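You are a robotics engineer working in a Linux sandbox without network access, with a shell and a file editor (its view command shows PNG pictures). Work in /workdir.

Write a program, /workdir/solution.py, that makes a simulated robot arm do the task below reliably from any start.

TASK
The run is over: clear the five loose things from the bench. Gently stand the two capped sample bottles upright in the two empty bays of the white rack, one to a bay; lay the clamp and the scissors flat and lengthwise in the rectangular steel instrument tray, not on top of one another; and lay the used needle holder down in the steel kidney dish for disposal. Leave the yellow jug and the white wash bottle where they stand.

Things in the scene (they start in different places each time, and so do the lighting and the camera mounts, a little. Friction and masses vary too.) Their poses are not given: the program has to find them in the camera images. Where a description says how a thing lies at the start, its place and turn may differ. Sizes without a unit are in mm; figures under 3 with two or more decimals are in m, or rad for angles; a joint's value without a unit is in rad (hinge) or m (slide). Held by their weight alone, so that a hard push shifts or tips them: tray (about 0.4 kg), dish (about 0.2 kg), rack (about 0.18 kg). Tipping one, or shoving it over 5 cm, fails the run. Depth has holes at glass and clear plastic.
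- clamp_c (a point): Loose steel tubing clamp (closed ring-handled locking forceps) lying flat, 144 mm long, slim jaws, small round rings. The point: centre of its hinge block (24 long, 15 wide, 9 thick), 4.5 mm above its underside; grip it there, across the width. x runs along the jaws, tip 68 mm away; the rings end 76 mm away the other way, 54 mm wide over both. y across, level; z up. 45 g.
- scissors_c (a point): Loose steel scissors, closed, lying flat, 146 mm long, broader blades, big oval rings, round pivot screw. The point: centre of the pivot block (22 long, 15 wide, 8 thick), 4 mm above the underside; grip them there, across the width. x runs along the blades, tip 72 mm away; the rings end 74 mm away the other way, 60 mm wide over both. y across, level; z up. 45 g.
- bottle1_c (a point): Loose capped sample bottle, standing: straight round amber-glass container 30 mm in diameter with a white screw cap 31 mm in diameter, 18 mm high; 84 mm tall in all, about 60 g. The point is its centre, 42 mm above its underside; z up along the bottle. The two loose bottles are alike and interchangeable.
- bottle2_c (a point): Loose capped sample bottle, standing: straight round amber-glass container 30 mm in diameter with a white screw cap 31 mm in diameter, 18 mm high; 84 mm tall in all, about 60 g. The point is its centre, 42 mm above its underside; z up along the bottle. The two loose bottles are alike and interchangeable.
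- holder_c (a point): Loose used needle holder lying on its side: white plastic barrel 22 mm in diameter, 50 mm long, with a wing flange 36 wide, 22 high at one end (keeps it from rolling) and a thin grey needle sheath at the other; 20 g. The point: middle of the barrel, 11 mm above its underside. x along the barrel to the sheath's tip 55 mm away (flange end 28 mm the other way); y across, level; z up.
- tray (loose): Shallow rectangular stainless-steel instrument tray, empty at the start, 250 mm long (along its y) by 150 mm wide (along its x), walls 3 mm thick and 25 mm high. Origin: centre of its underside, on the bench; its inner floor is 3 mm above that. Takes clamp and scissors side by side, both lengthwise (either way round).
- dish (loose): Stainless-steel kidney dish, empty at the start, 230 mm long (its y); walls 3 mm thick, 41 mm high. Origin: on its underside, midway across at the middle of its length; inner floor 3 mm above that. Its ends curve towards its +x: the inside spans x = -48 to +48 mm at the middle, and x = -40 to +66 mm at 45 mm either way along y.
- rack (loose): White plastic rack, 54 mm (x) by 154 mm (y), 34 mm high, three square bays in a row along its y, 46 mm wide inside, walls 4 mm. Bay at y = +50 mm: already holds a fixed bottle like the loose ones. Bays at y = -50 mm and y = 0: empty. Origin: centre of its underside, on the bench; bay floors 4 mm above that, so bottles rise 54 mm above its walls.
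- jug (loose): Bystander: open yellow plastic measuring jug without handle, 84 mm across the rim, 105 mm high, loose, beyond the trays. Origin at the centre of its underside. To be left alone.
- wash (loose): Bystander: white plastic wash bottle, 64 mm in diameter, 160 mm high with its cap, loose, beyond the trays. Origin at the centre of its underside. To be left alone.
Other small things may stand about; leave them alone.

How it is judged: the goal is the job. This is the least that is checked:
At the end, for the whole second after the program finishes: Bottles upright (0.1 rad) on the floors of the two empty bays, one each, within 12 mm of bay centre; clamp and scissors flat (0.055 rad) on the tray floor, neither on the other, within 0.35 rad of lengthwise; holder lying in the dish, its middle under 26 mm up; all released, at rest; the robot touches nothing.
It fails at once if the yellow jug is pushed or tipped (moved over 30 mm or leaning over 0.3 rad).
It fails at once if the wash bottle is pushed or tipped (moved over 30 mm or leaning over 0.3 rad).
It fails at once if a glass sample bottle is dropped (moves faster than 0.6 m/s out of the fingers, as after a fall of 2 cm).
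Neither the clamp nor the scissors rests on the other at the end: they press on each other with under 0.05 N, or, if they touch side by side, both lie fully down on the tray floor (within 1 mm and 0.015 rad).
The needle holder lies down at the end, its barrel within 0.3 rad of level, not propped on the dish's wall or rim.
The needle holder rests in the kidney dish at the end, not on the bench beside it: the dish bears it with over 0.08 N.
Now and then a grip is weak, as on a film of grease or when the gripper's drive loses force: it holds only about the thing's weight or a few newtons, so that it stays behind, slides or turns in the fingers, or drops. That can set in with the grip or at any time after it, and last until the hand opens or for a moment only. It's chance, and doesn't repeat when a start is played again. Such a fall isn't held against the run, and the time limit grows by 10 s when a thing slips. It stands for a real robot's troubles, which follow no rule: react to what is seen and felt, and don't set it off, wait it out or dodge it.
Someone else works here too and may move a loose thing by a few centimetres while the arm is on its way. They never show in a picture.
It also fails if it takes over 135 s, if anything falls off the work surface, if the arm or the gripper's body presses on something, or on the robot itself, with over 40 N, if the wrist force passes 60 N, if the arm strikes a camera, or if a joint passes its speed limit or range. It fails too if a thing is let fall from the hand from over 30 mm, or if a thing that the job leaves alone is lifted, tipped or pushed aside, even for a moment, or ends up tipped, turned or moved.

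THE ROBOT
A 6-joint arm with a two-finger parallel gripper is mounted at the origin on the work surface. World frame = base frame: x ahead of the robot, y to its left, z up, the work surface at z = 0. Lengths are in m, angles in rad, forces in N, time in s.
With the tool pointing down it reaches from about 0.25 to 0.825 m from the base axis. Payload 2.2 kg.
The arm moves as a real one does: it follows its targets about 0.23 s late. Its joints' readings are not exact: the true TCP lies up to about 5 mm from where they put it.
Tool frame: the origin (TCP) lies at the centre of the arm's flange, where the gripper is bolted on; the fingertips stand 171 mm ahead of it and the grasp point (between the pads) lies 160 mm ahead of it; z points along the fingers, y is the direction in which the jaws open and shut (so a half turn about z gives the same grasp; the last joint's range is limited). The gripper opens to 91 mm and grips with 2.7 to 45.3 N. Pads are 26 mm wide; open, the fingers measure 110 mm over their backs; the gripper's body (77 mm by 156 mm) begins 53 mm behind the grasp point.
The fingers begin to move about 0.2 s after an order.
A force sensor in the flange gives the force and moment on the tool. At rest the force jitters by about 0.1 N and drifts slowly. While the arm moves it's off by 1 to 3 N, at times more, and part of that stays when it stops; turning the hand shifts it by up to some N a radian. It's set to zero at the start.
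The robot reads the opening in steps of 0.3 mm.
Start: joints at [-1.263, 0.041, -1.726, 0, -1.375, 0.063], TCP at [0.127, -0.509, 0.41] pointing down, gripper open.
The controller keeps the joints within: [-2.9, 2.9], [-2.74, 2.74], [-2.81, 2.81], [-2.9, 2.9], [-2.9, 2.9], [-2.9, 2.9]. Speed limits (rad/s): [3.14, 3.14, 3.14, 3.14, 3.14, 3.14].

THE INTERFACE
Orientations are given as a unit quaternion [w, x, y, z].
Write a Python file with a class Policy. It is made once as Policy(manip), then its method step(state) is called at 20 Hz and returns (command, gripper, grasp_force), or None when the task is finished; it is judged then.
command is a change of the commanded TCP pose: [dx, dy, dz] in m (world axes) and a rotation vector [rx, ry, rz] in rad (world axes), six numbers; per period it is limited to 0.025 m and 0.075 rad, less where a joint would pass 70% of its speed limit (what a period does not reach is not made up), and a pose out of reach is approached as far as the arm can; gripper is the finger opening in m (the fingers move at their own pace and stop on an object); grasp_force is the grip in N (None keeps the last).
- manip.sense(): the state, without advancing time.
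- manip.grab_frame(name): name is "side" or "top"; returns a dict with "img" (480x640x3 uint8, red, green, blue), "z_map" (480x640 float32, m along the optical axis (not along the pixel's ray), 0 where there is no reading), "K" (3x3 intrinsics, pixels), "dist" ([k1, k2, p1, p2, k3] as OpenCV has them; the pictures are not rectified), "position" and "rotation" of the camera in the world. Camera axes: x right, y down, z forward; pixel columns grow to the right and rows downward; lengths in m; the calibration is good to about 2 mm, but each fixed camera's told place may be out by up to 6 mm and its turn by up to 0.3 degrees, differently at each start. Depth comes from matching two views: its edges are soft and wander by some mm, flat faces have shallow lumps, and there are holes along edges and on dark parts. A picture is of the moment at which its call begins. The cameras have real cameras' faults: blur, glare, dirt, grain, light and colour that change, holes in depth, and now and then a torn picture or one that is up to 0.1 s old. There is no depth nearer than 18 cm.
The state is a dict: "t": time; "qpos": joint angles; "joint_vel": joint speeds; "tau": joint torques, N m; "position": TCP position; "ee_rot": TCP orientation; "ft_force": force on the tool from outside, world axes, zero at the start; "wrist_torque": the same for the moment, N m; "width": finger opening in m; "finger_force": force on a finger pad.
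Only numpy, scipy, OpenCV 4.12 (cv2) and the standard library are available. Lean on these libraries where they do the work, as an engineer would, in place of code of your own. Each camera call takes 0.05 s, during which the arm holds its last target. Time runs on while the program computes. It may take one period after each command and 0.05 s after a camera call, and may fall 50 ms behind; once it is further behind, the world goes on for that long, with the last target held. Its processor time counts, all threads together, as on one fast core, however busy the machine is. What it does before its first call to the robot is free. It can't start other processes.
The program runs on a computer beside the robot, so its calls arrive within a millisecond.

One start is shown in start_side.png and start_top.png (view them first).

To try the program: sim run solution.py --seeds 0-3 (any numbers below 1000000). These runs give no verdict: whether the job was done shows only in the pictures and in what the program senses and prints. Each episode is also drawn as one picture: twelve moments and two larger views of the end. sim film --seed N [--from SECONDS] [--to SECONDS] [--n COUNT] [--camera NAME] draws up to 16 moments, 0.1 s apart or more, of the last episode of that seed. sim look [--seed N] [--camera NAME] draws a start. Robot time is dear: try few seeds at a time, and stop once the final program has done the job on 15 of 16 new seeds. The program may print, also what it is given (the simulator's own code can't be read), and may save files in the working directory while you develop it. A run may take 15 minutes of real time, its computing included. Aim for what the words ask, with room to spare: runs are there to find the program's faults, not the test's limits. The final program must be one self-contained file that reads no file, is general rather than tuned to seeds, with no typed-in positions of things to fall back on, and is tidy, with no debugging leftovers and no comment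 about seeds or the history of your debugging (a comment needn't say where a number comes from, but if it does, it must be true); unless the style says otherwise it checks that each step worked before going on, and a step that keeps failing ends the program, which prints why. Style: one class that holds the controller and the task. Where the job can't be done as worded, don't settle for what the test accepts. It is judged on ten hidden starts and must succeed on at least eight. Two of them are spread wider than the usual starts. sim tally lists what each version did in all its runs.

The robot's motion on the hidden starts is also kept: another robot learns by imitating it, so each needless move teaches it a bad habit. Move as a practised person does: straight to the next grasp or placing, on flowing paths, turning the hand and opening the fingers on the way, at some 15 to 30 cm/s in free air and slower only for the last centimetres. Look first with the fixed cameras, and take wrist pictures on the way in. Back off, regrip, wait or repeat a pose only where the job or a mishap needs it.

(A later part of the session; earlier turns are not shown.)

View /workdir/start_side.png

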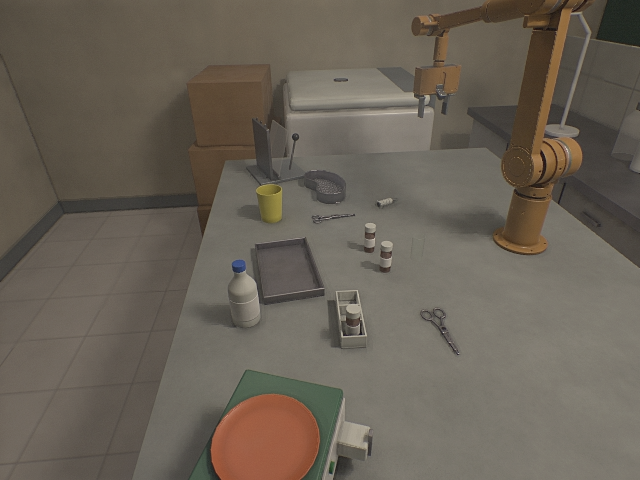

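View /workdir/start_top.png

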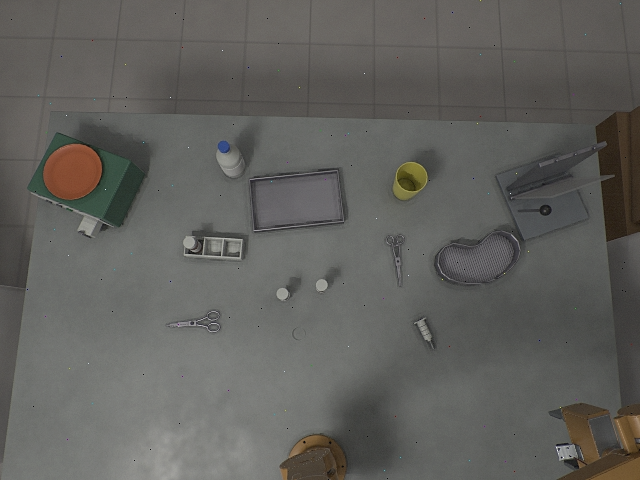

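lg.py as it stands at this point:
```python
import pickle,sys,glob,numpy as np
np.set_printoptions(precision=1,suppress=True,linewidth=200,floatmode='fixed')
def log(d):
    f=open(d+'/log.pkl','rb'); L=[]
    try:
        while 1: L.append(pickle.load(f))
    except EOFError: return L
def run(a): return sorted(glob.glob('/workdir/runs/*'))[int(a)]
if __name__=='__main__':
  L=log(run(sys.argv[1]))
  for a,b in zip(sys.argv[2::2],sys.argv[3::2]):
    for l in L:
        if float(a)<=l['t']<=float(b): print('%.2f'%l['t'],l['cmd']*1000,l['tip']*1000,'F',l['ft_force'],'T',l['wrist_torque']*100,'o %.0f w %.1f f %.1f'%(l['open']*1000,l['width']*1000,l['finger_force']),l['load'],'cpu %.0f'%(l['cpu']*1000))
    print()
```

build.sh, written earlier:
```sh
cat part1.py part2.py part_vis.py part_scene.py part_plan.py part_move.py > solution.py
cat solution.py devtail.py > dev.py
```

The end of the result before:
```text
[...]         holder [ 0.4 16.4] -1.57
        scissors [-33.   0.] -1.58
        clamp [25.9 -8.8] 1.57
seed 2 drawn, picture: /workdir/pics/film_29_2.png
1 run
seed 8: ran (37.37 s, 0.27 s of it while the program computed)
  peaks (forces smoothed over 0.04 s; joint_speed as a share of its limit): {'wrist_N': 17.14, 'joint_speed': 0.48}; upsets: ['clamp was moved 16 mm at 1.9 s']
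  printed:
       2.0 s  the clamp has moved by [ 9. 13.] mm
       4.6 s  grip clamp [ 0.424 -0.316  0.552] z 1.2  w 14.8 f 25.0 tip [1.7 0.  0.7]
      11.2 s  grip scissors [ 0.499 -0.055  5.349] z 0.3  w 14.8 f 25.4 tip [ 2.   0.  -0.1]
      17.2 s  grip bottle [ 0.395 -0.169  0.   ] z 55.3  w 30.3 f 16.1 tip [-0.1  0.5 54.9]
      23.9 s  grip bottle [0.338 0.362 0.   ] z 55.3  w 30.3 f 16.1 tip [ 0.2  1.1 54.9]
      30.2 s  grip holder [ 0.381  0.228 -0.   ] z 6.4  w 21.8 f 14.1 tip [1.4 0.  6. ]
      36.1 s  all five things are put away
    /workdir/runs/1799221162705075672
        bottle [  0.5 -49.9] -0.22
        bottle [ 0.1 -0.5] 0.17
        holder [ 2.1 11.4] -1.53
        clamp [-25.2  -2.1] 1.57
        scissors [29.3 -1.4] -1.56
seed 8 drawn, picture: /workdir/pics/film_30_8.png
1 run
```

```bash
cd /workdir; cat > faulttail.py <<'E'

_Dev = Policy
class Policy(_Dev):
    fake=True; nb=0; blind=False; weak_until=0
    def step(s,st):
        if st['t']<s.weak_until: st=dict(st,finger_force=2.0)
        return super().step(st)
    def grasps(s,t):
        if t.kind=='scissors' and s.fake:
            return [Record(tip=np.array([0.003,0,.0125]),rotation=pointing_down(0,-1.0)*yawed(np.pi),cost=0)]
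        return super().grasps(t)
    def track(s,v,t):
        return True if s.blind and t.kind=='rack' else super().track(v,t)
    def inspect(s,things):
        s.blind=False; yield from super().inspect(things)
    def grip(s,t,g):
        r=yield from super().grip(t,g)
        if r and t.kind=='bottle':
            s.nb+=1
            if s.nb==1: s.weak_until=s.state['t']+.2; 
            if s.nb==2: k=s.named('rack'); k.pose=k.pose+[.004,.018,0]; s.blind=True; s.report('TEST rack belief off')
        if r and t.kind=='scissors' and s.fake:
            s.fake=False; p0=s.target(); R0=s.rotation; ax=np.r_[heading(t.pose[2]+np.pi/2),0]
            for u in np.linspace(0,1,20): yield s.command(p0+UP*.2*ease(u))
            for u in np.linspace(0,1.45,35): yield s.command(s.target(),Rotation.from_rotvec(ax*u)*R0)
            s.load.grasp=Record(tip=np.array([.001,0,.006]),rotation=yawed(-t.pose[2])*s.rotation)
        return r
E
echo 'cat dev.py faulttail.py > fault.py' >> build.sh; sh build.sh; sim run fault.py --seeds 8
```

```text
seed 8: ran (49.16 s, 0.36 s of it while the program computed)
  peaks (forces smoothed over 0.04 s; joint_speed as a share of its limit): {'wrist_N': 38.01, 'joint_speed': 0.38}; upsets: ['clamp was moved 16 mm at 2.7 s']
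  printed:
       3.9 s  grip bottle [ 0.395 -0.169  0.   ] z 54.9  w 30.3 f 16.1 tip [ 0.1 -0.7 54.9]
       3.9 s  the grip on the bottle went weak: gripping afresh
       5.0 s  grip bottle [ 0.395 -0.169  0.   ] z 54.9  w 30.3 f 16.0 tip [ 0.2 -0.8 54.9]
       5.0 s  TEST rack belief off
       5.9 s  the clamp has moved by [ 9. 13.] mm
       8.2 s  taking the bottle to the rack: blocked
      12.3 s  feel True z=59.1 lowest 46.9 level 0.0 off [-4.   0.8  0. ]
      15.0 s  grip bottle [0.338 0.362 0.   ] z 54.9  w 30.3 f 16.1 tip [ 0.   0.  54.9]
      17.5 s  feel True z=61.8 lowest 46.9 level 0.0 off [-4.   0.8  0. ]
      21.2 s  grip holder [ 0.381  0.228 -0.   ] z 6.0  w 21.8 f 14.1 tip [1.4 0.  6. ]
      25.0 s  feel True z=9.7 lowest -3.0 level 0.0 off [-3.1  2.   0. ]
      27.9 s  feel True z=0.5 lowest -8.0 level 0.0 off [-3.1  3.4  0. ]
      28.6 s  grip clamp [ 0.424 -0.316  0.552] z 1.2  w 14.8 f 25.0 tip [-2.3 -0.   0.6]
      31.7 s  feel True z=4.2 lowest -8.4 level 0.5 off [-3.9  1.1  0.5]
      37.4 s  feel True z=12.4 lowest 2.9 level 0.5 off [-3.4  2.2  0.5]
      38.0 s  grip scissors [ 0.499 -0.055  5.349] z 14.3  w 14.0 f 25.0 tip [ 2.8 -0.  12.9]
      42.4 s  the scissors touched early: drawing it flat
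      45.7 s  feel False z=20.3 lowest -3.0 level 1.4 off [-3.9  0.9  1.4]
      45.8 s  the scissors slipped out
      47.9 s  all five things are put away
    /workdir/runs/1799221454680690868
        bottle [  0.2 -51. ] -0.22
        bottle [ 0.6 -0.4] 0.17
        holder [2.9 8. ] -1.53
        clamp [-28.7  -6.2] 1.58
        scissors [24.3 34.5] -1.58
seed 8 drawn, picture: /workdir/pics/film_31_8.png
1 run
```

```bash
cd /workdir; python3 lg.py -1 7.6 9.0 17.2 17.9 42 46 | cut -c1-130 | awk '$1<43 || NR%3==0'
```

View /workdir/pics/film_31_8.png

```text
7.61 [459.0 337.1  96.2] [457.7 327.7 121.0] F [-2.1  4.0 -0.8] T [1.4 2.5 5.4] o 0 w 30.3 f 16.0 bottle cpu 1
7.66 [459.0 337.1  93.7] [458.3 330.2 116.1] F [-2.7  3.9 -1.1] T [0.5 2.3 6.6] o 0 w 30.3 f 16.0 bottle cpu 1
7.71 [459.0 337.1  90.3] [459.9 334.0 108.5] F [-3.2  3.7 -0.7] T [0.4 1.2 7.9] o 0 w 30.3 f 16.0 bottle cpu 71
7.81 [459.0 337.2  87.0] [460.7 335.4 105.5] F [-1.5  2.9  0.0] T [-0.2 -0.3  5.6] o 0 w 30.3 f 16.0 bottle cpu 0
7.86 [459.0 337.2  83.7] [461.3 336.6 103.2] F [-2.4  3.0 -0.6] T [0.3 1.6 5.4] o 0 w 30.3 f 16.0 bottle cpu 0
7.91 [459.0 337.2  81.2] [462.0 337.6 101.1] F [-1.4  2.5 -0.7] T [0.1 1.2 6.7] o 0 w 30.3 f 16.0 bottle cpu 0
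7.96 [459.0 337.2  78.7] [462.2 338.2  98.5] F [-2.7  3.0 -0.1] T [0.8 0.8 6.5] o 0 w 30.3 f 16.0 bottle cpu 0
8.01 [459.0 337.2  76.2] [461.8 338.1  95.0] F [-2.2  3.1  0.6] T [0.4 0.9 5.3] o 0 w 30.3 f 16.0 bottle cpu 1
8.06 [459.0 337.2  73.7] [461.2 337.8  91.4] F [-2.1  2.7 -0.8] T [0.4 0.9 4.4] o 0 w 30.3 f 16.0 bottle cpu 0
8.11 [459.0 337.2  91.9] [461.1 337.6  88.9] F [-3.9  2.1 21.3] T [-15.3  39.9   6.0] o 0 w 30.3 f 16.0 bottle cpu 1
8.16 [459.0 337.2  95.1] [462.0 338.4  88.6] F [-3.7 -0.4 30.1] T [-39.7  36.3   4.5] o 0 w 30.3 f 15.9 bottle cpu 19
8.21 [459.0 337.2 100.1] [462.4 338.8  88.5] F [-5.0 -0.3 27.9] T [-34.4  48.4   4.5] o 0 w 30.3 f 15.9 bottle cpu 1
8.26 [459.1 337.2 107.2] [462.3 338.8  88.5] F [-4.4  0.3 27.0] T [-33.3  45.6   5.4] o 0 w 30.3 f 15.9 bottle cpu 1
8.31 [459.0 337.3 116.2] [462.1 338.7  88.7] F [-1.7  1.5 12.3] T [-16.8 -13.5   3.5] o 0 w 30.3 f 15.9 bottle cpu 1
8.36 [458.4 337.8 127.2] [460.7 337.7  89.1] F [-1.9  4.0 -1.7] T [2.7 3.6 5.6] o 0 w 30.3 f 16.0 bottle cpu 0
8.41 [457.2 339.0 140.2] [458.7 336.0  90.6] F [-1.4  3.0 -2.1] T [2.6 0.4 5.7] o 0 w 30.3 f 16.0 bottle cpu 2
8.46 [453.6 342.4 158.2] [455.6 333.8 101.1] F [-1.8  3.3 -3.1] T [-3.5  6.1  7.2] o 0 w 30.3 f 16.0 bottle cpu 109
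8.56 [447.5 348.3 174.6] [455.9 334.8 110.3] F [-3.4  3.0 -1.6] T [-0.5  1.5  6.2] o 0 w 30.3 f 16.0 bottle cpu 2
8.61 [439.0 356.6 186.9] [456.3 336.1 119.9] F [-0.8  3.6  0.4] T [-1.3 -1.8  4.6] o 0 w 30.3 f 16.0 bottle cpu 0
8.66 [431.1 364.2 193.2] [455.5 337.6 130.1] F [-1.9  3.1 -1.6] T [-2.7 -2.9  5.1] o 0 w 30.3 f 16.0 bottle cpu 0
8.71 [421.8 373.3 197.1] [453.3 340.0 141.2] F [-1.2  2.0 -2.2] T [-6.4 -2.7  6.0] o 0 w 30.3 f 16.0 bottle cpu 1
8.76 [411.8 383.0 198.5] [449.9 344.0 153.0] F [-1.7  3.8 -0.7] T [-4.4 -2.2  4.0] o 0 w 30.3 f 16.0 bottle cpu 1
8.81 [401.9 392.6 198.8] [445.2 349.4 164.1] F [-0.2  3.5 -0.8] T [-4.5 -3.9  4.4] o 0 w 30.3 f 16.0 bottle cpu 0
8.86 [392.9 401.3 199.1] [439.2 356.0 173.7] F [-0.1  3.0 -0.1] T [-4.4 -2.7  4.7] o 0 w 30.3 f 16.0 bottle cpu 2
8.91 [384.9 409.1 199.3] [431.9 363.5 181.1] F [ 0.7  1.9 -0.3] T [-2.7 -1.7  4.4] o 0 w 30.3 f 16.0 bottle cpu 2
8.96 [377.8 416.1 199.5] [423.8 371.6 186.4] F [ 1.5  0.4 -0.1] T [-2.4 -0.8  2.3] o 0 w 30.3 f 16.0 bottle cpu 2

17.21 [463.5 369.3  60.9] [463.6 369.0  65.9] F [-2.6  3.1 -0.5] T [-0.6  0.6  6.4] o 0 w 30.3 f 16.0 bottle cpu 0
17.26 [463.5 369.3  60.3] [463.6 369.0  65.1] F [-2.1  3.7 -0.8] T [-0.6  1.9  6.5] o 0 w 30.3 f 16.0 bottle cpu 0
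17.31 [463.5 369.3  59.7] [463.6 369.0  64.3] F [-2.1  2.7 -0.7] T [-1.6  0.2  7.1] o 0 w 30.3 f 16.0 bottle cpu 0
17.36 [463.5 369.3  59.1] [463.6 369.0  63.6] F [-1.5  3.0 -0.8] T [-1.3  2.4  5.7] o 0 w 30.3 f 16.0 bottle cpu 0
17.41 [463.5 369.3  58.5] [463.6 369.0  62.9] F [-1.5  2.9 -0.4] T [-0.6  0.5  6.5] o 0 w 30.3 f 16.0 bottle cpu 0
17.46 [463.5 369.3  57.9] [463.5 369.0  62.2] F [-2.5  2.7 -0.5] T [-0.2  1.0  6.1] o 0 w 30.3 f 16.0 bottle cpu 0
17.51 [463.5 369.3  62.8] [463.6 369.1  61.8] F [-2.4  3.0  3.2] T [ 5.2 12.9  6.5] o 0 w 30.3 f 16.0 bottle cpu 4
17.56 [463.5 369.3  62.8] [463.8 369.2  61.7] F [-3.2  2.6  7.5] T [-4.2 29.8  6.6] o 45 w 30.3 f 16.0 None cpu 0
17.61 [463.5 369.3  62.8] [463.8 369.2  61.7] F [-3.4  2.5  7.7] T [-6.4 34.5  6.4] o 45 w 30.3 f 16.0 None cpu 1
17.66 [463.5 369.3  62.8] [463.8 369.2  61.7] F [-3.5  2.6  7.8] T [-6.1 35.8  5.7] o 45 w 30.3 f 16.0 None cpu 2
17.71 [463.5 369.3  62.8] [463.8 369.2  61.7] F [-3.6  2.7  7.7] T [-5.9 34.8  6.5] o 45 w 30.3 f 16.0 None cpu 0
17.76 [463.5 369.3  62.8] [463.8 369.2  61.7] F [-3.4  2.7  7.7] T [-7.6 34.1  6.4] o 45 w 30.3 f 16.0 None cpu 0
17.81 [463.5 369.3  62.8] [463.6 369.0  61.4] F [-2.9  2.2 -1.3] T [-5.2  6.2  6.3] o 45 w 32.6 f 0.0 None cpu 1
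17.86 [463.5 369.3  65.9] [463.6 369.1  61.4] F [-2.1  2.7 -0.9] T [-2.3  3.5  5.2] o 45 w 37.0 f 0.0 None cpu 95

42.01 [715.9  26.9  48.6] [702.7  19.1 104.9] F [11.4 12.8  0.3] T [-22.5 -11.3   4.2] o 0 w 14.0 f 25.0 scissors cpu 46
42.11 [716.1  26.9  39.8] [706.7  20.7  93.7] F [ 9.1 11.2  0.1] T [-27.9 -11.2   2.7] o 0 w 14.0 f 25.0 scissors cpu 0
42.16 [716.1  26.9  32.4] [709.5  21.8  83.8] F [ 9.5 12.3  1.1] T [-26.3  -8.8   4.6] o 0 w 14.0 f 25.0 scissors cpu 0
42.21 [716.1  26.9  27.9] [711.8  22.8  74.6] F [ 9.8 11.9  1.6] T [-24.8  -8.1   3.4] o 0 w 14.0 f 25.0 scissors cpu 0
42.26 [716.1  26.9  52.7] [720.3  29.2  69.3] F [ 7.6 15.1 42.4] T [435.0  60.0  14.4] o 0 w 14.0 f 25.4 scissors cpu 51
42.36 [716.1  26.9  72.3] [723.6  29.4  63.9] F [ 9.8 12.9  8.2] T [33.7 -1.7  1.3] o 0 w 14.0 f 24.2 scissors cpu 0
42.41 [716.1  26.9  72.3] [723.2  27.6  55.3] F [11.2 11.6  3.8] T [-19.3 -12.3   1.6] o 0 w 13.7 f 24.2 scissors cpu 3
42.46 [714.9  36.9  71.4] [721.7  27.2  51.7] F [10.5 10.7  0.4] T [-34.8  -4.5   7.4] o 0 w 14.8 f 4.8 scissors cpu 0
42.51 [714.3  41.9  70.6] [720.8  27.2  52.7] F [10.6 10.0 -0.1] T [-29.8 -10.5   3.6] o 0 w 14.8 f 4.8 scissors cpu 0
42.56 [713.9  45.8  69.7] [719.0  27.2  55.9] F [ 9.8 10.5  1.4] T [-29.5  -4.1   5.2] o 0 w 14.8 f 4.8 scissors cpu 0
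42.61 [713.5  48.9  68.8] [718.6  28.4  60.4] F [10.3  9.7  0.7] T [-28.8  -7.2   5.6] o 0 w 14.8 f 4.8 scissors cpu 1
42.66 [713.2  51.7  67.9] [718.7  31.2  64.9] F [10.2 10.9  1.3] T [-25.5  -9.0   5.0] o 0 w 14.8 f 4.8 scissors cpu 1
42.71 [712.9  54.0  67.1] [718.2  35.0  67.8] F [11.2 10.0  3.3] T [-23.7  -9.3   4.6] o 0 w 14.8 f 4.8 scissors cpu 0
42.76 [712.7  56.0  66.2] [717.0  39.1  69.2] F [10.5 11.0  1.8] T [-24.2  -9.3   4.2] o 0 w 14.8 f 4.8 scissors cpu 2
42.81 [712.5  57.8  65.3] [715.4  43.0  69.5] F [9.1 9.8 2.2] T [-25.5  -6.8   4.4] o 0 w 14.8 f 4.8 scissors cpu 0
42.86 [712.3  59.4  64.4] [713.8  46.5  69.2] F [10.4 11.1  0.7] T [-24.0  -7.4   5.1] o 0 w 14.8 f 4.8 scissors cpu 0
42.91 [712.2  60.7  63.6] [712.5  49.6  68.5] F [10.9 11.1  1.4] T [-23.1  -6.4   5.6] o 0 w 14.8 f 4.8 scissors cpu 1
42.96 [712.0  61.9  62.7] [712.3  52.0  67.6] F [10.9 11.0  0.4] T [-24.3  -7.2   4.9] o 0 w 14.8 f 4.8 scissors cpu 0
43.11 [711.7  64.6  60.1] [711.8  57.4  65.1] F [10.7  9.6  1.7] T [-26.7  -8.5   6.1] o 0 w 14.8 f 4.8 scissors cpu 0
43.26 [711.6  66.0  57.4] [711.7  61.8  63.1] F [10.2 10.6  1.9] T [-24.9  -6.3   5.4] o 0 w 14.8 f 4.8 scissors cpu 0
43.41 [711.5  66.6  54.8] [711.9  64.4  61.7] F [ 9.6 10.6  1.1] T [-25.8  -7.6   4.4] o 0 w 14.8 f 4.8 scissors cpu 0
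43.56 [711.5  66.3  52.2] [712.2  65.8  60.7] F [10.2 11.2  1.2] T [-25.0  -7.4   2.5] o 0 w 14.8 f 4.8 scissors cpu 0
43.71 [711.6  65.4  49.6] [712.3  66.2  58.0] F [10.2 11.0  1.9] T [-24.6  -7.2   4.3] o 0 w 14.8 f 4.8 scissors cpu 0
43.86 [711.8  64.0  46.9] [711.8  66.3  53.7] F [10.2 11.1  2.7] T [-27.3  -6.4   4.9] o 0 w 14.8 f 4.8 scissors cpu 0
44.01 [712.0  62.0  44.3] [711.6  66.3  50.3] F [ 9.6 11.7  2.1] T [-24.6  -6.7   4.9] o 0 w 14.8 f 4.8 scissors cpu 0
44.16 [712.3  59.7  41.7] [711.5  66.1  47.4] F [ 9.8 12.3  2.1] T [-21.8  -6.4   2.9] o 0 w 14.8 f 4.8 scissors cpu 0
44.31 [712.6  57.1  39.1] [711.5  63.5  44.4] F [10.6 11.6  1.8] T [-23.7  -7.9   4.0] o 0 w 14.8 f 4.7 scissors cpu 0
44.46 [712.9  54.2  36.4] [711.4  60.0  41.3] F [ 9.5 11.4  1.4] T [-23.4  -6.8   4.6] o 0 w 14.5 f 4.6 scissors cpu 0
44.61 [713.3  51.1  33.8] [711.1  56.8  38.1] F [11.1 11.1  2.4] T [-20.6  -7.0   4.8] o 0 w 5.7 f 0.0 scissors cpu 0
44.76 [713.6  47.8  31.2] [710.7  53.8  34.8] F [10.4 11.5  3.0] T [-22.9  -6.6   5.4] o 0 w 0.5 f 0.0 scissors cpu 0
44.91 [714.0  44.4  28.5] [711.1  50.7  32.2] F [ 9.6 11.5  2.4] T [-20.8  -7.1   3.6] o 0 w 0.5 f 0.0 scissors cpu 0
45.06 [714.4  40.9  25.9] [712.9  47.4  30.9] F [10.2 11.2  2.8] T [-22.4  -7.1   4.4] o 0 w 0.5 f 0.0 scissors cpu 0
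45.21 [714.8  37.4  23.3] [713.9  44.1  28.8] F [ 9.8 11.4  2.0] T [-21.6  -6.8   5.6] o 0 w 0.5 f 0.0 scissors cpu 0
45.36 [715.3  33.8  20.7] [714.5  40.7  26.3] F [10.2 11.1  1.2] T [-20.6  -7.5   4.7] o 0 w 0.5 f 0.0 scissors cpu 0
45.51 [715.7  30.3  18.0] [715.0  37.3  23.8] F [ 9.9 10.9  2.2] T [-20.5  -7.2   4.1] o 0 w 0.5 f 0.0 scissors cpu 0
45.66 [716.1  26.8  15.4] [715.4  33.6  21.2] F [10.3 12.0  1.8] T [-21.4  -6.8   4.2] o 0 w 0.5 f 0.0 scissors cpu 0
45.81 [716.1  26.8  29.5] [715.7  29.9  18.7] F [ 9.1 11.9  2.7] T [-22.5  -5.6   4.1] o 50 w 0.5 f 0.0 None cpu 0
45.96 [716.1  27.9  56.6] [716.6  27.5  19.9] F [10.6 10.7  1.9] T [-24.4  -9.1   3.5] o 50 w 0.5 f 0.0 None cpu 0
```

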